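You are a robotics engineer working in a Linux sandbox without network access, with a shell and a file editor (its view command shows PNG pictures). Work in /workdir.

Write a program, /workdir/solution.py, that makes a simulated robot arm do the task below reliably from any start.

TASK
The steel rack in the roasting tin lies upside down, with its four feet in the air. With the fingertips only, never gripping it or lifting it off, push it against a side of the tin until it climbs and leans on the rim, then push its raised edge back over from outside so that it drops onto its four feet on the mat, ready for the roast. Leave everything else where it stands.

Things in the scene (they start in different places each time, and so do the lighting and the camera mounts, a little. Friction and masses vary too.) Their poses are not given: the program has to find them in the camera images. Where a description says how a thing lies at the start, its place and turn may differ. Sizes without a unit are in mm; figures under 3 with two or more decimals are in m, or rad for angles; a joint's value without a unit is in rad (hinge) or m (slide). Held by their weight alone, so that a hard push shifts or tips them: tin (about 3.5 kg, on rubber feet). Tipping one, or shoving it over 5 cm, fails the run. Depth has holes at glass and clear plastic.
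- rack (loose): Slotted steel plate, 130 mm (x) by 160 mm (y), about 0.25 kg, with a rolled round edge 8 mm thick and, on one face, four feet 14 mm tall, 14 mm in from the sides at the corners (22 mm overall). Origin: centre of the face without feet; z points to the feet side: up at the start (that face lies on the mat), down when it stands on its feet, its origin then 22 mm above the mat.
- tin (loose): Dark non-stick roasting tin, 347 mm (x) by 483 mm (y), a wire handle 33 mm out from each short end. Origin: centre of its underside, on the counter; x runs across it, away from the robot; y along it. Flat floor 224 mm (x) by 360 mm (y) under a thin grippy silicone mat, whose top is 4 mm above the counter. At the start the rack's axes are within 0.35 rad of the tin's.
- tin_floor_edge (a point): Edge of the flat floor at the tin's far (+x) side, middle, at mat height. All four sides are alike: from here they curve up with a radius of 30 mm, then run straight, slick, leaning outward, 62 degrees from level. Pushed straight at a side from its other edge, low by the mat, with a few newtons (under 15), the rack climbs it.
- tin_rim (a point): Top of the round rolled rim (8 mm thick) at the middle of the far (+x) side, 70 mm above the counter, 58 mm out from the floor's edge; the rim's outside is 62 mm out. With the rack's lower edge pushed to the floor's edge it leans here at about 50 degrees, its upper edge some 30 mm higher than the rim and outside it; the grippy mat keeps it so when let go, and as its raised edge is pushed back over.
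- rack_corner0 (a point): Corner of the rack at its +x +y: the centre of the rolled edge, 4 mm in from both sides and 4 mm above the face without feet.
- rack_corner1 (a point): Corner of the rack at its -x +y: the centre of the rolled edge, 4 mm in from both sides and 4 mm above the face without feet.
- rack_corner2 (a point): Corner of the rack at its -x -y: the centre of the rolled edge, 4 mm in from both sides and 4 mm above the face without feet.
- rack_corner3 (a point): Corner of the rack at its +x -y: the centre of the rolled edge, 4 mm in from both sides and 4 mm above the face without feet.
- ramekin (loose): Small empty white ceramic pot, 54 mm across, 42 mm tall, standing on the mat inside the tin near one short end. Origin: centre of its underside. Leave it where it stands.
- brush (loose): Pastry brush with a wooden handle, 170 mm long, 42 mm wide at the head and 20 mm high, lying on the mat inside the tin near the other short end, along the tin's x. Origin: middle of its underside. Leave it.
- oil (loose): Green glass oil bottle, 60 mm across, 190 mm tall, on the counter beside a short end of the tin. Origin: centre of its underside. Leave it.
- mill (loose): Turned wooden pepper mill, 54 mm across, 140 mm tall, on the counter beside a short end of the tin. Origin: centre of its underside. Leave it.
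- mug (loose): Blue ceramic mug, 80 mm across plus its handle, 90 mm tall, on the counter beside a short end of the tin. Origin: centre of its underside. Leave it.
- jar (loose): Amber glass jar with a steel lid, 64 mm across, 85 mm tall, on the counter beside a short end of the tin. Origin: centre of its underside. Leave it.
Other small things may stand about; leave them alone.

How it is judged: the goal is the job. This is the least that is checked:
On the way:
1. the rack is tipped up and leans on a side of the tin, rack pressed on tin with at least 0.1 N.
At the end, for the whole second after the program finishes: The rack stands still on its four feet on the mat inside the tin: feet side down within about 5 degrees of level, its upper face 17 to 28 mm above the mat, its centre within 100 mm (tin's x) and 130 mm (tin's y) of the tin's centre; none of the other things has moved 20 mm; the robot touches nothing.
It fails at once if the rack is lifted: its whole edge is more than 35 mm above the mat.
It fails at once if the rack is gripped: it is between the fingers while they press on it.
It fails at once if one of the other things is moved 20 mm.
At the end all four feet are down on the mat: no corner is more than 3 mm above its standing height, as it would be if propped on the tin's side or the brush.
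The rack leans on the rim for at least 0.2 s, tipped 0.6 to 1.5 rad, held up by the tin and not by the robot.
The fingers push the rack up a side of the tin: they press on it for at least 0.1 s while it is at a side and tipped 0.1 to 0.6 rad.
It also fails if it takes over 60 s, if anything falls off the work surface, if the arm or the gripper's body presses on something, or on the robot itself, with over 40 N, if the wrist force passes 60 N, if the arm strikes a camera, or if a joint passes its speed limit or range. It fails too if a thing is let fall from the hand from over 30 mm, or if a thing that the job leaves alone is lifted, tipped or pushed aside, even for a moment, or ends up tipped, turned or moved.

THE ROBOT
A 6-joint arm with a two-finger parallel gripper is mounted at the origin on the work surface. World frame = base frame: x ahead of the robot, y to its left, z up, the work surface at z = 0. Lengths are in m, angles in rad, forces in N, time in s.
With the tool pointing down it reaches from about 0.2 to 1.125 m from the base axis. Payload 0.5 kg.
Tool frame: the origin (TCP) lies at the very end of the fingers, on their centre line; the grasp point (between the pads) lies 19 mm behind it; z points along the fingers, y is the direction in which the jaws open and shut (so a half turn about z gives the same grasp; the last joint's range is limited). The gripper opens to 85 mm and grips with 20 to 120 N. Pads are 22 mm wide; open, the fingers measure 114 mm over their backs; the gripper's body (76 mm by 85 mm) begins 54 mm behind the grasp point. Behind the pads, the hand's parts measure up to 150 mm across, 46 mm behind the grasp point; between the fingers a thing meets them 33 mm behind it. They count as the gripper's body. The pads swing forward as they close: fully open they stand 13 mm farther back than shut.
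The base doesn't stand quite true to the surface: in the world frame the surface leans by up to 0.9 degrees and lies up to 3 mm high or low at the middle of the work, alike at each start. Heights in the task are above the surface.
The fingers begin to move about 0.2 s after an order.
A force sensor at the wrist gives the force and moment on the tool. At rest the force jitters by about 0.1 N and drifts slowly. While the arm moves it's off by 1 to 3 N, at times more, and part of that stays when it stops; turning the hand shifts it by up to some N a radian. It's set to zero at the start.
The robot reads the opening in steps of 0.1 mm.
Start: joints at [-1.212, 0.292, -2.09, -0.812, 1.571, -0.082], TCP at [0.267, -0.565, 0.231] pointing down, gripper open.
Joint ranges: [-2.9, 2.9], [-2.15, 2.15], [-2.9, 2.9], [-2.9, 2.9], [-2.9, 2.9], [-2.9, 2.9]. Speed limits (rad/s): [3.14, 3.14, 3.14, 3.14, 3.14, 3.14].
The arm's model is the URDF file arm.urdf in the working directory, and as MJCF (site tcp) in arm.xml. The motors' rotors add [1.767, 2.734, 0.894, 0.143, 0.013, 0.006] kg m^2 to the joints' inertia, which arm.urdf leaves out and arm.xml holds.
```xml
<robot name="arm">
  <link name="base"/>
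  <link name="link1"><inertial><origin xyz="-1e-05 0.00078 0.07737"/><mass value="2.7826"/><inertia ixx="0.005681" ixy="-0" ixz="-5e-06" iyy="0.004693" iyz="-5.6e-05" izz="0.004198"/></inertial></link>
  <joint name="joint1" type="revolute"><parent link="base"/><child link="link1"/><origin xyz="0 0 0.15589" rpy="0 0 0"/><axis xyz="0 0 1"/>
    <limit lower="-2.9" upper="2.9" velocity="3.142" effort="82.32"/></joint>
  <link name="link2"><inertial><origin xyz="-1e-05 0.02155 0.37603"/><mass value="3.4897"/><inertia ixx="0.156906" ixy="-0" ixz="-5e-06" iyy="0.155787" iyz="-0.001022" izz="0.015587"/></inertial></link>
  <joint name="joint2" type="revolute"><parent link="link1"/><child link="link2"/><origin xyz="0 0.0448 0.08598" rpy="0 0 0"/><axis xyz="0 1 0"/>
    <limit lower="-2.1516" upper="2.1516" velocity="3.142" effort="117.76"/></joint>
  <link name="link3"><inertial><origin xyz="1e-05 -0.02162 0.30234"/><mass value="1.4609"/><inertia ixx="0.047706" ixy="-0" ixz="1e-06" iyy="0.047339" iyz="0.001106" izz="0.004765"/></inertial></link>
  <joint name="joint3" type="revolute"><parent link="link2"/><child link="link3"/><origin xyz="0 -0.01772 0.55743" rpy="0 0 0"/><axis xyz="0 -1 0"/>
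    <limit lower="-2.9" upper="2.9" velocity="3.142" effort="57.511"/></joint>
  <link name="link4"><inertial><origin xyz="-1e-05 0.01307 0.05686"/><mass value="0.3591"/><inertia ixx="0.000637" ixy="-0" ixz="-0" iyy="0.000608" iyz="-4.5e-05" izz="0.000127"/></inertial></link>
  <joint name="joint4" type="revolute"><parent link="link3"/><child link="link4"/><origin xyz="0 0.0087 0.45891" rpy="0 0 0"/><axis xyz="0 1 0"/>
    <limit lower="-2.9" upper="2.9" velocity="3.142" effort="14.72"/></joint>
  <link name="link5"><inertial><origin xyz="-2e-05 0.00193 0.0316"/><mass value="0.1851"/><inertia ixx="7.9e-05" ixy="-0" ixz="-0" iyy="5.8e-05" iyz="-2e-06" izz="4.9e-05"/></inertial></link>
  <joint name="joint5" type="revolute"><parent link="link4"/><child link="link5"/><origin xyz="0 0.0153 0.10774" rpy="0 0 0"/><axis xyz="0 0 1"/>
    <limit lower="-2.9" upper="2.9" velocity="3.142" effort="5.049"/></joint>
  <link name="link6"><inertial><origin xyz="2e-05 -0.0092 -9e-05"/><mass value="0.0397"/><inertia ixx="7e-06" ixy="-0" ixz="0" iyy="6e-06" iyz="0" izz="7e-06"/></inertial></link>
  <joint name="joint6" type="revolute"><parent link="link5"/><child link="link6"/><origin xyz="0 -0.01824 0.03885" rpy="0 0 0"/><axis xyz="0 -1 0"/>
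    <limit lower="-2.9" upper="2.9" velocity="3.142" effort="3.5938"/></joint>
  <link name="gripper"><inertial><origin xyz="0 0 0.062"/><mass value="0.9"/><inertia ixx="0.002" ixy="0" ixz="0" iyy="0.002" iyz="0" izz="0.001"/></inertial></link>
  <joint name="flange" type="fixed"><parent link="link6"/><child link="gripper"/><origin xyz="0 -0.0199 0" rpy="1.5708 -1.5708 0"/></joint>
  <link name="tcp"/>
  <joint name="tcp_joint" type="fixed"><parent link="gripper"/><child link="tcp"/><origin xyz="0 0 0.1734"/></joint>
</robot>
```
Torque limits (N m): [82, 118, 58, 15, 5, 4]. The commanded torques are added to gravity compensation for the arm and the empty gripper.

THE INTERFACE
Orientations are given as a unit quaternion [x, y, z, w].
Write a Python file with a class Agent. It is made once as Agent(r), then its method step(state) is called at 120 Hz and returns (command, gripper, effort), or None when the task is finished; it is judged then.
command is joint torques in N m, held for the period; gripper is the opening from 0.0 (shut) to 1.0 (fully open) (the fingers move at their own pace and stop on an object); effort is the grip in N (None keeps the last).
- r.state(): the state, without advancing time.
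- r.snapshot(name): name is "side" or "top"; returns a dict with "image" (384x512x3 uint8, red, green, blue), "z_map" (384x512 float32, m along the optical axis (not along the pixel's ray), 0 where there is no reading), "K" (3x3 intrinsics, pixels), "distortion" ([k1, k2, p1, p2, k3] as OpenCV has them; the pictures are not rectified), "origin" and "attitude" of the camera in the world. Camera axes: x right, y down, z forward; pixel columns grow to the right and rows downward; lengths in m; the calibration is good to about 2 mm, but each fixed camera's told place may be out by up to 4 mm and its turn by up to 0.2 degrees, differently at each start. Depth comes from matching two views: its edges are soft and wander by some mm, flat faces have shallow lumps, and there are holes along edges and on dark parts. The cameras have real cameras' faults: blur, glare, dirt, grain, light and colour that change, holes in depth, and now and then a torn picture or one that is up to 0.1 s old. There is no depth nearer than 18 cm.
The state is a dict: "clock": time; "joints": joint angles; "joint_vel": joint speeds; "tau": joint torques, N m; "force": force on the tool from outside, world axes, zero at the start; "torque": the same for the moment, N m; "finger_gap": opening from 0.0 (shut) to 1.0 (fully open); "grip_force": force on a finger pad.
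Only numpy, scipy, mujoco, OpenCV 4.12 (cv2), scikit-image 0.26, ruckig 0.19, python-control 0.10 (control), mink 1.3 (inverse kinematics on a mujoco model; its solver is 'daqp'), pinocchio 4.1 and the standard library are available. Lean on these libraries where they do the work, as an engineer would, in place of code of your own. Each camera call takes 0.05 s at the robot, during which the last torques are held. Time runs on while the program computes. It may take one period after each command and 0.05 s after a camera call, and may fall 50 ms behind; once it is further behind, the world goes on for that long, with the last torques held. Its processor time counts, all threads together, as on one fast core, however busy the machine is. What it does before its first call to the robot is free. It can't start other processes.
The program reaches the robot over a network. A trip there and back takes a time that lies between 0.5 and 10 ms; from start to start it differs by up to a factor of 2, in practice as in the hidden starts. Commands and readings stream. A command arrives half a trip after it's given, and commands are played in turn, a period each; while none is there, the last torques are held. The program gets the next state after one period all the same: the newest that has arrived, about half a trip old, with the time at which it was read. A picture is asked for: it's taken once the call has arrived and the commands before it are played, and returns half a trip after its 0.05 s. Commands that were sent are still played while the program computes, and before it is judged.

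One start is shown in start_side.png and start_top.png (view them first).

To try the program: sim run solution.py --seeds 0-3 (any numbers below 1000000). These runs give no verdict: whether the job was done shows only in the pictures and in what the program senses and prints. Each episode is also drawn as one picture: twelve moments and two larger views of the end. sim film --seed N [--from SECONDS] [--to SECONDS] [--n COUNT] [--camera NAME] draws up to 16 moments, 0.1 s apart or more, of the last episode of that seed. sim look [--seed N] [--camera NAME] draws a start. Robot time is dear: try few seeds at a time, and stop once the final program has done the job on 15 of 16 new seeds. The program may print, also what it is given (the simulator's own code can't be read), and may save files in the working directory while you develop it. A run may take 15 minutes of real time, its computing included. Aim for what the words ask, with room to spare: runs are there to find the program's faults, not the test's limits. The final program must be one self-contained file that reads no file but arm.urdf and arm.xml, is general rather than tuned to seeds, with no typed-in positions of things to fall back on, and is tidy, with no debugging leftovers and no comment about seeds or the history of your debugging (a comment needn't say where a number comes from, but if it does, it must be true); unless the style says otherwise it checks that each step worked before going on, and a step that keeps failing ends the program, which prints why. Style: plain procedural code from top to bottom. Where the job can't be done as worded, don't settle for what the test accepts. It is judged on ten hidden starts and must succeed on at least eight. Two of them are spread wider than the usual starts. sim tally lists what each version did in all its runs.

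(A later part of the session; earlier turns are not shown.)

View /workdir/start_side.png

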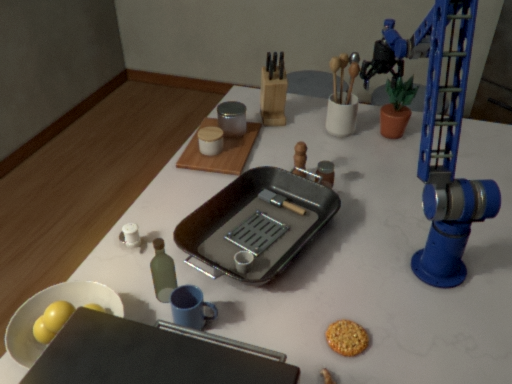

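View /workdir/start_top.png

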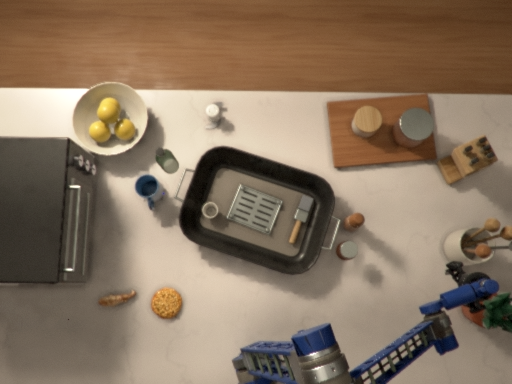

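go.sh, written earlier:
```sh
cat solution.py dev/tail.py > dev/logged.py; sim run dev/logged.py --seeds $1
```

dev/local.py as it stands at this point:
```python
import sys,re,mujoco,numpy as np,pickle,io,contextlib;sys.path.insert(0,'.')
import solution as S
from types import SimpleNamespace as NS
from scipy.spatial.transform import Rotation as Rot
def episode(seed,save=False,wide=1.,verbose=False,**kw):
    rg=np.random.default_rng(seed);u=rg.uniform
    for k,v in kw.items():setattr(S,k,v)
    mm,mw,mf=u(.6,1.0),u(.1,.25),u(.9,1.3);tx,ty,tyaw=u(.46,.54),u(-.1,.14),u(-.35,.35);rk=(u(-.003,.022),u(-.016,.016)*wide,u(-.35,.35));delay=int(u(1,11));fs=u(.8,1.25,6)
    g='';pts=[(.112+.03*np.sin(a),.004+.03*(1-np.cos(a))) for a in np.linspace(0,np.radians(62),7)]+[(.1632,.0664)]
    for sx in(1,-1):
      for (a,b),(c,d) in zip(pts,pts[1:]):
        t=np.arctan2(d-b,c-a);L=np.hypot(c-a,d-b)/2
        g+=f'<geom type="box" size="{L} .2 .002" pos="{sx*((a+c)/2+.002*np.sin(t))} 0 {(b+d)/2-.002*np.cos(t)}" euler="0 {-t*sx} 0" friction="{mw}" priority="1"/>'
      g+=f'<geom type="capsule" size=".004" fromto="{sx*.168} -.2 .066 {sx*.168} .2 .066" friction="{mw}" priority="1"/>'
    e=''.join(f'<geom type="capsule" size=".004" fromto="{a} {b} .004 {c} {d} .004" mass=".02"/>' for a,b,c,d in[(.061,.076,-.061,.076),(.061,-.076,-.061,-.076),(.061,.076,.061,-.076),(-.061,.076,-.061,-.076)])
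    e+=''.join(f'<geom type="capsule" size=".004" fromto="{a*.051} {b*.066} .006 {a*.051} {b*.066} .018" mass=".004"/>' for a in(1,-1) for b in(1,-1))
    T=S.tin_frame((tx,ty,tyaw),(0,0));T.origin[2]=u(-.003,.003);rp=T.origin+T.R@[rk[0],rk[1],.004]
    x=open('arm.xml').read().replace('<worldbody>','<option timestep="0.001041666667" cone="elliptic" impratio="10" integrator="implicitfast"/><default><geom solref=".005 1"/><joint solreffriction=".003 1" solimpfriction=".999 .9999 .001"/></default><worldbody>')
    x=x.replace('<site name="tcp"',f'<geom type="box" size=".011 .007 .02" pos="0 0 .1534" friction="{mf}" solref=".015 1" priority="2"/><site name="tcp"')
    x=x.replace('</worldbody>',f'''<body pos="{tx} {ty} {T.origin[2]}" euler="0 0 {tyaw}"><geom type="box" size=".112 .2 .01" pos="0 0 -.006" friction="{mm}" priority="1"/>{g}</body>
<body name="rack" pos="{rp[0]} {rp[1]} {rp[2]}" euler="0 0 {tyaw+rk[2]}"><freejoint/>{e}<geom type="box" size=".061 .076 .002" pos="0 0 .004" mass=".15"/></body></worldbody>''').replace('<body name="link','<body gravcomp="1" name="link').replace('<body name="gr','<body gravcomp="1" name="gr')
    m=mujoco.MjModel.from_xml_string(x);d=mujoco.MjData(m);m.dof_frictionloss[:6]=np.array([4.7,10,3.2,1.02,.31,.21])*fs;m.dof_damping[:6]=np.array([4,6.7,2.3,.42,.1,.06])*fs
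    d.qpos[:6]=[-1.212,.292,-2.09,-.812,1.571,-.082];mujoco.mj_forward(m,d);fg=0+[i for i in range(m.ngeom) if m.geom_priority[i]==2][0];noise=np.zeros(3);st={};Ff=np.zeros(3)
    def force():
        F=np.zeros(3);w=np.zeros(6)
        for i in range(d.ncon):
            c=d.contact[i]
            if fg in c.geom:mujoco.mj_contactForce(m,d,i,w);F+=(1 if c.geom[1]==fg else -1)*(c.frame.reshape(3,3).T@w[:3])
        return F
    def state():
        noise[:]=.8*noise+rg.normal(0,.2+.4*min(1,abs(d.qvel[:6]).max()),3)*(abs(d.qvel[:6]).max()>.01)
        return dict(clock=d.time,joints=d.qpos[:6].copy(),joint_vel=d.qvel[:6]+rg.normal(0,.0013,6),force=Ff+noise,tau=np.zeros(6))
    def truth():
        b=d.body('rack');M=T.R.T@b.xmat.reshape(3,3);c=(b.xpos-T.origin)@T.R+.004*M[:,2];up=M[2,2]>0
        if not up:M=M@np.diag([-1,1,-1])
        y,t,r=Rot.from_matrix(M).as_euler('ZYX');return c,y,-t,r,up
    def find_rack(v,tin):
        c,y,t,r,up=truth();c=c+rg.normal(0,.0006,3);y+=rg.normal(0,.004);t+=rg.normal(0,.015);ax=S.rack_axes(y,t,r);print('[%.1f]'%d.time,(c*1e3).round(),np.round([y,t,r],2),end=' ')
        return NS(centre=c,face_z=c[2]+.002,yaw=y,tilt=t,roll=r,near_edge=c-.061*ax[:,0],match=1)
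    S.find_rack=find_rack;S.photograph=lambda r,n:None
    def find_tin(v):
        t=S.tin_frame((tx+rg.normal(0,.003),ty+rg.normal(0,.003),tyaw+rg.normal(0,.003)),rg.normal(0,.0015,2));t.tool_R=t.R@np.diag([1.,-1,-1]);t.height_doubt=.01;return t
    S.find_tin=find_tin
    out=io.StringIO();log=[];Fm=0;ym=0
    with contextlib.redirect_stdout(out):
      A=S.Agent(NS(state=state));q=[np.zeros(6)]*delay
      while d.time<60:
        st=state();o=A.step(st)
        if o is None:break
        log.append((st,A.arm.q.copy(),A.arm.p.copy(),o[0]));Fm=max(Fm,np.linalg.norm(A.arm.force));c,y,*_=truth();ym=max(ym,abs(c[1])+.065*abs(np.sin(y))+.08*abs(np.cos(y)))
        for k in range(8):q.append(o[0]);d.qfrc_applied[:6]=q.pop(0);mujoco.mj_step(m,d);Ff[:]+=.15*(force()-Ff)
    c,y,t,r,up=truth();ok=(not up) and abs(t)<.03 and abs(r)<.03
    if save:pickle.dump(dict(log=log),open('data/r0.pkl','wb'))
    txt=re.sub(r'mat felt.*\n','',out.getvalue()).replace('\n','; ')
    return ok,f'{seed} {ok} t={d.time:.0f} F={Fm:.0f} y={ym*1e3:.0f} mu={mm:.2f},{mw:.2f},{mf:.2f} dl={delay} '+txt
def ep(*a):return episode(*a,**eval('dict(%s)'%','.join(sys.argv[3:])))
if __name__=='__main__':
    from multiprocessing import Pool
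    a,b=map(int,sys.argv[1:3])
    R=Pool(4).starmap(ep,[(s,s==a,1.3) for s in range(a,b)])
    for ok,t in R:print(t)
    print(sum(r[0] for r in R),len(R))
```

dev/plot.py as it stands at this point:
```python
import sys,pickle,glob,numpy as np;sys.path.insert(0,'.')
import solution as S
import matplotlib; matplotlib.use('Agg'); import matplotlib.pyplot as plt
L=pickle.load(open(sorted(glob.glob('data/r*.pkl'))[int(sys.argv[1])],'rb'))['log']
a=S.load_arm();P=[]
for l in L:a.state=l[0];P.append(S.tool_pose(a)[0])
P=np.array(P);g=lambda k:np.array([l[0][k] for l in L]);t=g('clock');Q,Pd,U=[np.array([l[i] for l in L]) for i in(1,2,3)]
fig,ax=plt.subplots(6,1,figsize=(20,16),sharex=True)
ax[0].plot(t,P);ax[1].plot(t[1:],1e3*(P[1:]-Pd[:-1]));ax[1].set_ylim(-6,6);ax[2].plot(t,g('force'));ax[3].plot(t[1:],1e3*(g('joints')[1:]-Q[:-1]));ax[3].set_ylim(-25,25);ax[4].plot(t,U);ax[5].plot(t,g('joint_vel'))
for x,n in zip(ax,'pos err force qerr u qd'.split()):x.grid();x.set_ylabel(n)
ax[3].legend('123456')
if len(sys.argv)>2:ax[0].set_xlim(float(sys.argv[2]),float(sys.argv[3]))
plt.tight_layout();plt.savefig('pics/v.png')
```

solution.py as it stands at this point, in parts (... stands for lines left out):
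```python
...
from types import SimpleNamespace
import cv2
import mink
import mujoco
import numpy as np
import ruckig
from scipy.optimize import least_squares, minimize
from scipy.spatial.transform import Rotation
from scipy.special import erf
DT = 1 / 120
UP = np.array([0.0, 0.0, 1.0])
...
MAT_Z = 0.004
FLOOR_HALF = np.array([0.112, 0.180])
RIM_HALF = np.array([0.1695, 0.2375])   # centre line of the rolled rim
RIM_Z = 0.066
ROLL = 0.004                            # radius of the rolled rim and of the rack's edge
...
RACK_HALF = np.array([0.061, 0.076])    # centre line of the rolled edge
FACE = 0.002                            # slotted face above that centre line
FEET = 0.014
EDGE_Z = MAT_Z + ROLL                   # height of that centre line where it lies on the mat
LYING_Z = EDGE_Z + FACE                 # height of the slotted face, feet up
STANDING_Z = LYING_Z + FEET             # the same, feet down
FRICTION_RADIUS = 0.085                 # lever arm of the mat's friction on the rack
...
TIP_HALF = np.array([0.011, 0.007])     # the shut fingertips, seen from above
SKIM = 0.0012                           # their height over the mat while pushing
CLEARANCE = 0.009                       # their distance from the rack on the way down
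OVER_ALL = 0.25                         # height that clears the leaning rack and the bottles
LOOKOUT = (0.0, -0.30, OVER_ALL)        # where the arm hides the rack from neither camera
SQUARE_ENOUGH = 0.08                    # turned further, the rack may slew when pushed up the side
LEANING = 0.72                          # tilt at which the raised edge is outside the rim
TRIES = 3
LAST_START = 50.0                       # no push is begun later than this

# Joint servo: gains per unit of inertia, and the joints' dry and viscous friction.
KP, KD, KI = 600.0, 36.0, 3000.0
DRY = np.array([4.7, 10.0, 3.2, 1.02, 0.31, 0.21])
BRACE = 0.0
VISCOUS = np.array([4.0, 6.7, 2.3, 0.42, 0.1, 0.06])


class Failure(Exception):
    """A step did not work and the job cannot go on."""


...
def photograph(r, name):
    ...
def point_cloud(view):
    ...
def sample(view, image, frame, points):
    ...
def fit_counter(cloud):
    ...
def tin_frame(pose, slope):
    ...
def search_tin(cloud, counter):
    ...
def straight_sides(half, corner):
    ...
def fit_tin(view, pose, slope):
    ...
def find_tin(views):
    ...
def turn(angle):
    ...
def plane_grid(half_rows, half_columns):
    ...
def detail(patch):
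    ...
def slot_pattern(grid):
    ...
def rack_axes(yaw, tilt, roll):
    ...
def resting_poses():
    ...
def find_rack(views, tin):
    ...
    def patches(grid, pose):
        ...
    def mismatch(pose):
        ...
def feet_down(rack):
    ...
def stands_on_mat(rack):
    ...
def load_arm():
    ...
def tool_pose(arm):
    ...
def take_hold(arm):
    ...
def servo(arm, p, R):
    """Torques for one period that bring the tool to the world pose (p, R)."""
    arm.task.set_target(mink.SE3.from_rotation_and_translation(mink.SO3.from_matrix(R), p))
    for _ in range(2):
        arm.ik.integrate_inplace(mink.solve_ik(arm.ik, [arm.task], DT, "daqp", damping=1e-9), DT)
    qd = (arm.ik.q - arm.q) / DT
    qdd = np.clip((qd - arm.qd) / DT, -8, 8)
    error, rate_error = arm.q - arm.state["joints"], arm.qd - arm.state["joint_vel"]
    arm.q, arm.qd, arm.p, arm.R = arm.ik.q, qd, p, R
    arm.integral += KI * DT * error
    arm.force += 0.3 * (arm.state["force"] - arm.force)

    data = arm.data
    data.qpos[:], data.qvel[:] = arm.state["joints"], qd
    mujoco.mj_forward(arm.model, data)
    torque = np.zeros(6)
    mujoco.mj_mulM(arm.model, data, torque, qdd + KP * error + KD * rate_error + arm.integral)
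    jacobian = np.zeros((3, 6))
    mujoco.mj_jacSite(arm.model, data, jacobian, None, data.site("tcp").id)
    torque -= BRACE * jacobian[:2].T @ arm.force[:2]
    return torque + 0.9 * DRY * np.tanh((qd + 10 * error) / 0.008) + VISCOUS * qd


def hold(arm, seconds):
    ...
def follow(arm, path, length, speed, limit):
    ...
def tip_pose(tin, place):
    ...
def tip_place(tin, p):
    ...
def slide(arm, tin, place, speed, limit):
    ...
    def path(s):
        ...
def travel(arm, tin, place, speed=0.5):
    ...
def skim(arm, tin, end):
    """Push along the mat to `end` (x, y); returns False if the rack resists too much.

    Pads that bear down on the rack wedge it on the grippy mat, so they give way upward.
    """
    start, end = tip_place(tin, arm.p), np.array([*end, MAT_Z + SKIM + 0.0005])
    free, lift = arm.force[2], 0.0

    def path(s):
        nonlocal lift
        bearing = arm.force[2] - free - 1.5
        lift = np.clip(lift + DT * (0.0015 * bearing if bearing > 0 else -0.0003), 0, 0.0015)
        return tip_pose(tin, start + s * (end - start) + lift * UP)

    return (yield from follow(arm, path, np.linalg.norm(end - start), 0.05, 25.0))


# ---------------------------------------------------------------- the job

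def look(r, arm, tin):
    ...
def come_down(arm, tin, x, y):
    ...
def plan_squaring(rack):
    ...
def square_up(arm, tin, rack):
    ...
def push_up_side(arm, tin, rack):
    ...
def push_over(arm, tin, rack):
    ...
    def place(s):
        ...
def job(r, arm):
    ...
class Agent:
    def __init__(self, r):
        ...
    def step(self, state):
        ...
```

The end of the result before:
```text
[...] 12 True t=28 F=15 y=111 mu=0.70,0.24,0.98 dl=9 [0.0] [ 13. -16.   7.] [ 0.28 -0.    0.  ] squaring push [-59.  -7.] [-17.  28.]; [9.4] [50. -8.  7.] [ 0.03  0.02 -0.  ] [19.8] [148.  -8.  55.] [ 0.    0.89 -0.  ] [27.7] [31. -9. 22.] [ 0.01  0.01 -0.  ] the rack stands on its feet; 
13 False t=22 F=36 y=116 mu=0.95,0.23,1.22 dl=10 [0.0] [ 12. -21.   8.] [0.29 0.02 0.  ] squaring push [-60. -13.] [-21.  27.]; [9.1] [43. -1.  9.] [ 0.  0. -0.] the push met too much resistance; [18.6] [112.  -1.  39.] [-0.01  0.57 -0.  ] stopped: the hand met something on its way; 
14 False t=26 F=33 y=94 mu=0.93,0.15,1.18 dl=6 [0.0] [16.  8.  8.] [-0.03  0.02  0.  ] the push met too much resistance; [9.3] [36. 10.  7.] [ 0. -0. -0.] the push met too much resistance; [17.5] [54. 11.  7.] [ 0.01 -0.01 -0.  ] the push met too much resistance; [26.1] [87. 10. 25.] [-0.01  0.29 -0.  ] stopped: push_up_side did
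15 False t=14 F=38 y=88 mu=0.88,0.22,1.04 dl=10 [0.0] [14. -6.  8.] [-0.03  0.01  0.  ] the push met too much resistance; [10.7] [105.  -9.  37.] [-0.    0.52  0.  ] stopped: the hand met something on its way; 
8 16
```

```bash
cd /workdir; export OMP_NUM_THREADS=1; python - <<'E'
import re
s=open('dev/local.py').read()
s=s.replace("        for k in range(8):","        tr.append([d.time,*S.tip_place(T,d.site('tcp').xpos),S.tip_place(T,A.arm.p)[2],*(Ff@T.R),c[2]-.061*np.sin(_[0]),_[0]])\n        for k in range(8):").replace("log=[];","log=[];tr=[];").replace("    if save:","    if save:np.save('data/tr.npy',tr)\n    if save:")
open('dev/local.py','w').write(s)
E
cat > dev/tr.py <<'E'
import numpy as np,sys,matplotlib; matplotlib.use('Agg'); import matplotlib.pyplot as plt
T=np.load('data/tr.npy');T=T[(T[:,0]>float(sys.argv[1]))&(T[:,0]<float(sys.argv[2]))];t=T[:,0]
f,a=plt.subplots(3,figsize=(18,11),sharex=True);a[0].plot(t,T[:,[3,4,8]]*1e3-4);a[0].set_ylim(-1,9);a[1].plot(t,T[:,5:8]);a[2].plot(t,T[:,1]*10,t,T[:,9]);[x.grid() for x in a];plt.tight_layout();plt.savefig('pics/v.png')
E
python dev/local.py 7 8 | cut -c1-100; python dev/tr.py 12.5 17.5
```

View /workdir/pics/v.png

```text
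7 True t=44 F=29 y=105 mu=0.85,0.23,1.21 dl=5 [0.0] [-3. 13.  8.] [ 0.21 -0.01  0.  ] squaring push 
1 1
```

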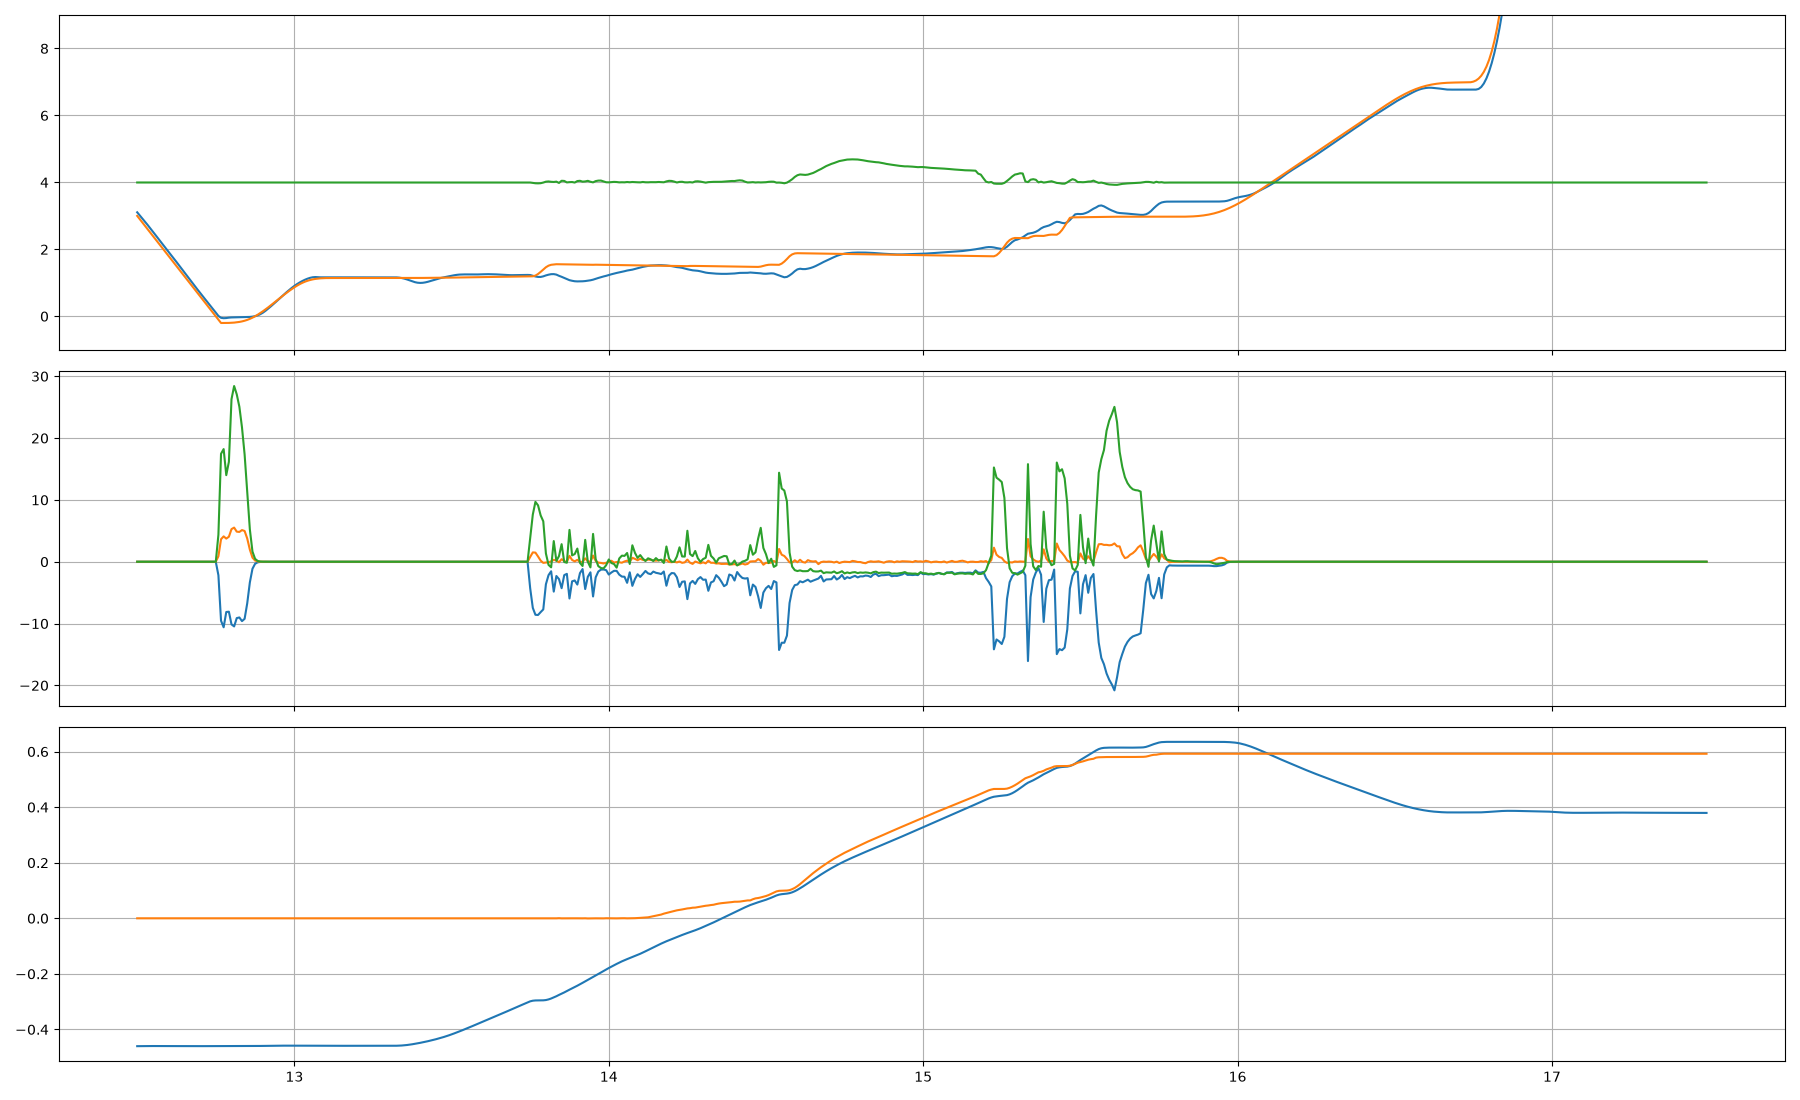

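```bash
cd /workdir; python - <<'E'
s=open('solution.py').read()
a=s.index("    jacobian = np.zeros");b=s.index("    return torque + 0.9")
s=(s[:a]+s[b:]).replace("BRACE = 0.0\n","")
open('solution.py','w').write(s)
E
cat > dev/push.py <<'E'
import sys,pickle,glob,numpy as np;sys.path.insert(0,'.')
import solution as S
import matplotlib; matplotlib.use('Agg'); import matplotlib.pyplot as plt
n=int(sys.argv[1]);fig,ax=plt.subplots(n,2,figsize=(20,max(2.2*n,12)),squeeze=False)
class Fake:
    def __init__(s,sh):s.sh=list(sh)
    def snapshot(s,n):return s.sh.pop(0)[1]
for f,x in zip(sorted(glob.glob('data/r*.pkl'))[-n:],ax):
    D=pickle.load(open(f,'rb'));L=D['log'];r=Fake(D['shots']);tin=S.find_tin([S.photograph(r,'top'),S.photograph(r,'side')]);a=S.load_arm();P=[]
    for l in L:a.state=l[0];P.append(S.tip_place(tin,S.tool_pose(a)[0]))
    P=np.array(P);F=np.array([l[0]['force'] for l in L])@tin.R;k=P[:,2]<.012
    x[0].plot(F[k]);x[0].plot((P[k,2]-P[k,2].min())*1e3,'k');x[0].plot(P[k,0]*100,'m');x[0].grid()
    k=(P[:,2]>.05)&(P[:,2]<.135)&(P[:,0]>.1);x[1].plot(F[k]);x[1].grid()
plt.tight_layout();plt.savefig('pics/v.png')
E
bash dev/go.sh 3-7; python dev/push.py 5
```

View /workdir/pics/v.png

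```text
seed 3: ran (33.68 s, 3.36 s of it while the program computed)
  peaks (forces smoothed over 0.04 s; joint_speed as a share of its limit): {'wrist_N': 10.63, 'joint_speed': 0.53}
  printed:
    rack: centre [ 0.6 -1.8  5.4] mm, yaw -0.200, tilt 0.003, roll 0.012, match 0.95
    squaring push [-76. -46.] [-36. -58.]
    mat felt 0.7 mm above where it was expected
    rack: centre [27.1  2.2  5.2] mm, yaw 0.049, tilt -0.001, roll 0.013, match 0.96
    mat felt 0.1 mm above where it was expected
    rack: centre [149.7   0.9  53.4] mm, yaw -0.017, tilt 0.877, roll 0.036, match 0.83
    rack: centre [33.1 -0.1 19. ] mm, yaw 0.013, tilt 0.010, roll 0.010, match 0.98
    the rack stands on its feet
    end at 32.1
seed 4: ran (50.32 s, 3.31 s of it while the program computed)
  peaks (forces smoothed over 0.04 s; joint_speed as a share of its limit): {'wrist_N': 26.7, 'joint_speed': 0.58}
  printed:
    rack: centre [2.6 5.1 7.8] mm, yaw -0.181, tilt -0.017, roll 0.015, match 0.96
    squaring push [-68. -11.] [-27. -28.]
    mat felt 0.3 mm above where it was expected
    rack: centre [34.3  3.3  7.6] mm, yaw 0.032, tilt -0.018, roll 0.017, match 0.96
    mat felt 0.0 mm above where it was expected
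    the push met too much resistance
    rack: centre [84.4  1.8 22.2] mm, yaw 0.001, tilt 0.215, roll 0.024, match 0.96
    mat felt 0.0 mm above where it was expected
    the push met too much resistance
    rack: centre [92.9  1.2 27.9] mm, yaw -0.000, tilt 0.345, roll 0.018, match 0.96
    mat felt 0.0 mm above where it was expected
    rack: centre [147.2   1.2  52.6] mm, yaw -0.010, tilt 0.860, roll 0.020, match 0.89
    rack: centre [30.7  1.4 21.2] mm, yaw 0.011, tilt -0.016, roll 0.009, match 0.98
    the rack stands on its feet
    end at 48.9
seed 5: ran (33.58 s, 3.11 s of it while the program computed)
  peaks (forces smoothed over 0.04 s; joint_speed as a share of its limit): {'wrist_N': 9.37, 'joint_speed': 0.52}
  printed:
    rack: centre [-1.  -3.8  7.5] mm, yaw -0.269, tilt -0.002, roll 0.004, match 0.96
    squaring push [-81. -42.] [-26. -59.]
    mat felt 1.1 mm above where it was expected
    rack: centre [35.1  0.9  7.4] mm, yaw 0.046, tilt -0.007, roll 0.016, match 0.95
    mat felt -0.1 mm above where it was expected
    rack: centre [148.1  -2.4  53.4] mm, yaw -0.001, tilt 0.874, roll 0.007, match 0.89
    rack: centre [30.2 -2.3 21.3] mm, yaw 0.010, tilt -0.007, roll 0.013, match 0.98
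    the rack stands on its feet
    end at 32.1
seed 6: ran (32.87 s, 2.7 s of it while the program computed)
  peaks (forces smoothed over 0.04 s; joint_speed as a share of its limit): {'wrist_N': 14.11, 'joint_speed': 0.52}
  printed:
    rack: centre [20.   4.   7.8] mm, yaw -0.103, tilt -0.004, roll 0.001, match 0.96
    squaring push [-47.  -7.] [-21. -18.]
    mat felt 0.6 mm above where it was expected
    rack: centre [42.7  1.9  7.9] mm, yaw 0.032, tilt -0.008, roll 0.007, match 0.96
    mat felt -0.1 mm above where it was expected
    rack: centre [148.2  -0.   54.9] mm, yaw -0.007, tilt 0.857, roll 0.018, match 0.95
    rack: centre [31.3 -0.5 21.7] mm, yaw 0.010, tilt 0.002, roll -0.001, match 0.98
    the rack stands on its feet
    end at 31.5
seed 7: ran (32.47 s, 1.68 s of it while the program computed)
  peaks (forces smoothed over 0.04 s; joint_speed as a share of its limit): {'wrist_N': 9.16, 'joint_speed': 0.47}
  printed:
    rack: centre [ 4.5 11.1  8.5] mm, yaw 0.196, tilt -0.019, roll 0.017, match 0.96
    squaring push [-72.  55.] [-18.  55.]
    mat felt 0.8 mm above where it was expected
    rack: centre [44.7 -5.3  8. ] mm, yaw -0.053, tilt -0.011, roll 0.009, match 0.96
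    mat felt -0.1 mm above where it was expected
    rack: centre [149.3  -0.5  54.5] mm, yaw 0.010, tilt 0.881, roll -0.014, match 0.92
    rack: centre [32.9 -0.6 22. ] mm, yaw 0.010, tilt -0.008, roll 0.000, match 0.98
    the rack stands on its feet
    end at 31.1
seed 3 drawn, picture: /workdir/pics/film_19_3.png
seed 4 drawn, picture: /workdir/pics/film_19_4.png
seed 5 drawn, picture: /workdir/pics/film_19_5.png
seed 6 drawn, picture: /workdir/pics/film_19_6.png
seed 7 drawn, picture: /workdir/pics/film_19_7.png
5 run
```

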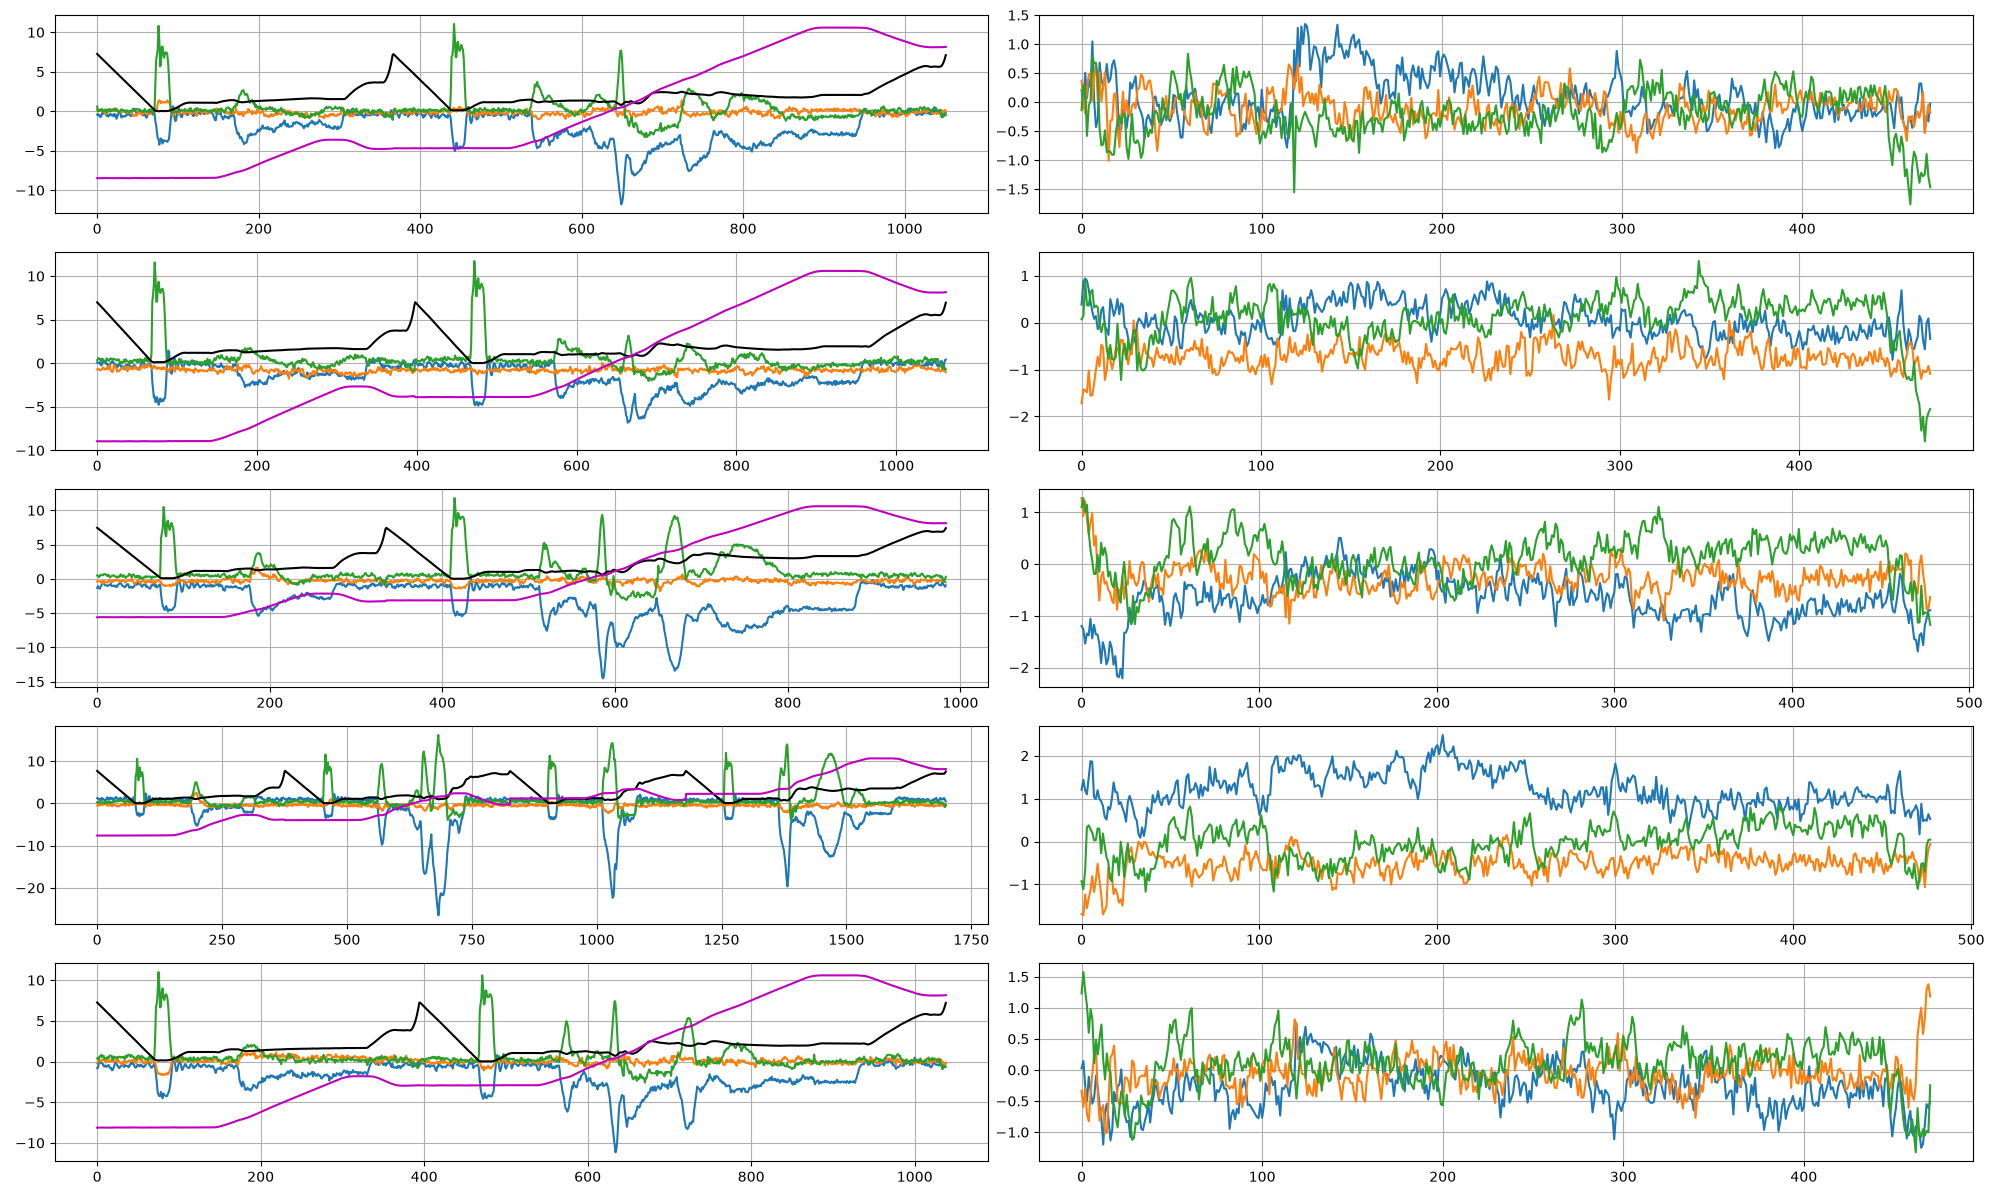

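```bash
cd /workdir; export OMP_NUM_THREADS=1; python - <<'E'
def rep(a,b):
    global s
    assert s.count(a)==1,a
    s=s.replace(a,b)
s=open('solution.py').read()
rep("    return torque + 0.9","""    jacobian, mobility = np.zeros((3, 6)), np.zeros((3, 6))
    mujoco.mj_jacSite(arm.model, data, jacobian, None, data.site("tcp").id)
    mujoco.mj_solveM(arm.model, data, mobility, jacobian)
    rise = jacobian @ mobility[2]
    torque -= DEC * jacobian[2] * (rise[:2] @ arm.state["force"][:2]) / rise[2]
    return torque + 0.9""")
rep("VISCOUS = np","DEC, PS, RAMP, GL, TH, LM, LEAK, LEAN = 0.0, 0.05, 0.0005, 0.0015, 1.5, 0.0015, 0.0003, 0.0\nVISCOUS = np")
rep("SKIM + 0.0005]","SKIM + RAMP]")
rep("free - 1.5","free - TH")
rep("(0.0015 * bearing if bearing > 0 else -0.0003), 0, 0.0015)","(GL * bearing if bearing > 0 else -LEAK), 0, LM)")
rep("start), 0.05, 25.0","start), PS, 25.0")
open('dev/exp.py','w').write(s)
s=open('dev/local.py').read()
rep("import solution as S","import os,importlib;sys.path.insert(0,'dev');S=importlib.import_module(os.environ.get('MOD','solution'))")
rep('solref=".015 1"','solref=".03 1" solimp=".8 .9 .001"')
rep('solref=".005 1"','solref=".01 1"')
rep("u(.6,1.0),u(.1,.25),u(.9,1.3)","u(.65,.95),u(.15,.33),u(1.,1.3)")
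rep("Fm=max(Fm,np.linalg.norm(A.arm.force))","Fm=max(Fm,-(Ff@T.R)[0])")
rep("    return ok,f'","    return ok,Fm,d.time,f'")
rep("    for ok,t in R:print(t)\n    print(sum(r[0] for r in R),len(R))","    if os.environ.get('V'):[print(r[3]) for r in R]\n    print(sys.argv[3:],sum(r[0] for r in R),len(R),'F',np.percentile([r[1] for r in R],[25,50,75,90,100]).round(1),'t',np.mean([r[2] for r in R]).round(1))")
rep("t.tool_R=t.R@np.diag([1.,-1,-1])","t.tool_R=t.R@Rot.from_euler('y',-getattr(S,'LEAN',0)).as_matrix()@np.diag([1.,-1,-1])")
open('dev/local.py','w').write(s)
E
export MOD=exp; for o in "" "DEC=1" "PS=.025" "LEAN=.05" "DEC=1 PS=.03" "DEC=1.4 PS=.03" "DEC=1 PS=.03 SKIM=.0007 RAMP=.0012" "PS=.03 SKIM=.0007 RAMP=.0012" "DEC=1 PS=.03 SKIM=.0007 RAMP=.0012 LEAN=.04"; do python dev/local.py 0 24 $o; done;  python dev/local.py 7 8; python dev/tr.py 12.5 17.5
```

View /workdir/pics/v.png

```text
[] 23 24 F [10.9 13.3 21.6 22.7 24. ] t 30.2
['DEC=1'] 24 24 F [11.  13.3 22.  23.5 24.8] t 28.3
['PS=.025'] 23 24 F [11.  15.9 20.5 20.8 22.6] t 34.4
['LEAN=.05'] 24 24 F [10.  14.4 21.2 22.6 25.4] t 28.3
['DEC=1', 'PS=.03'] 24 24 F [11.2 13.3 17.3 19.2 20.4] t 28.9
['DEC=1.4', 'PS=.03'] 23 24 F [12.3 13.2 15.9 21.1 22.8] t 28.9
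['DEC=1', 'PS=.03', 'SKIM=.0007', 'RAMP=.0012'] 24 24 F [11.4 13.3 17.4 19.2 20.8] t 29.1
['PS=.03', 'SKIM=.0007', 'RAMP=.0012'] 24 24 F [11.1 16.5 20.5 20.8 21.2] t 33.4
['DEC=1', 'PS=.03', 'SKIM=.0007', 'RAMP=.0012', 'LEAN=.04'] 24 24 F [13.  19.5 20.9 21.9 22.2] t 29.3
[] 1 1 F [20.3 20.3 20.3 20.3 20.3] t 28.2
```

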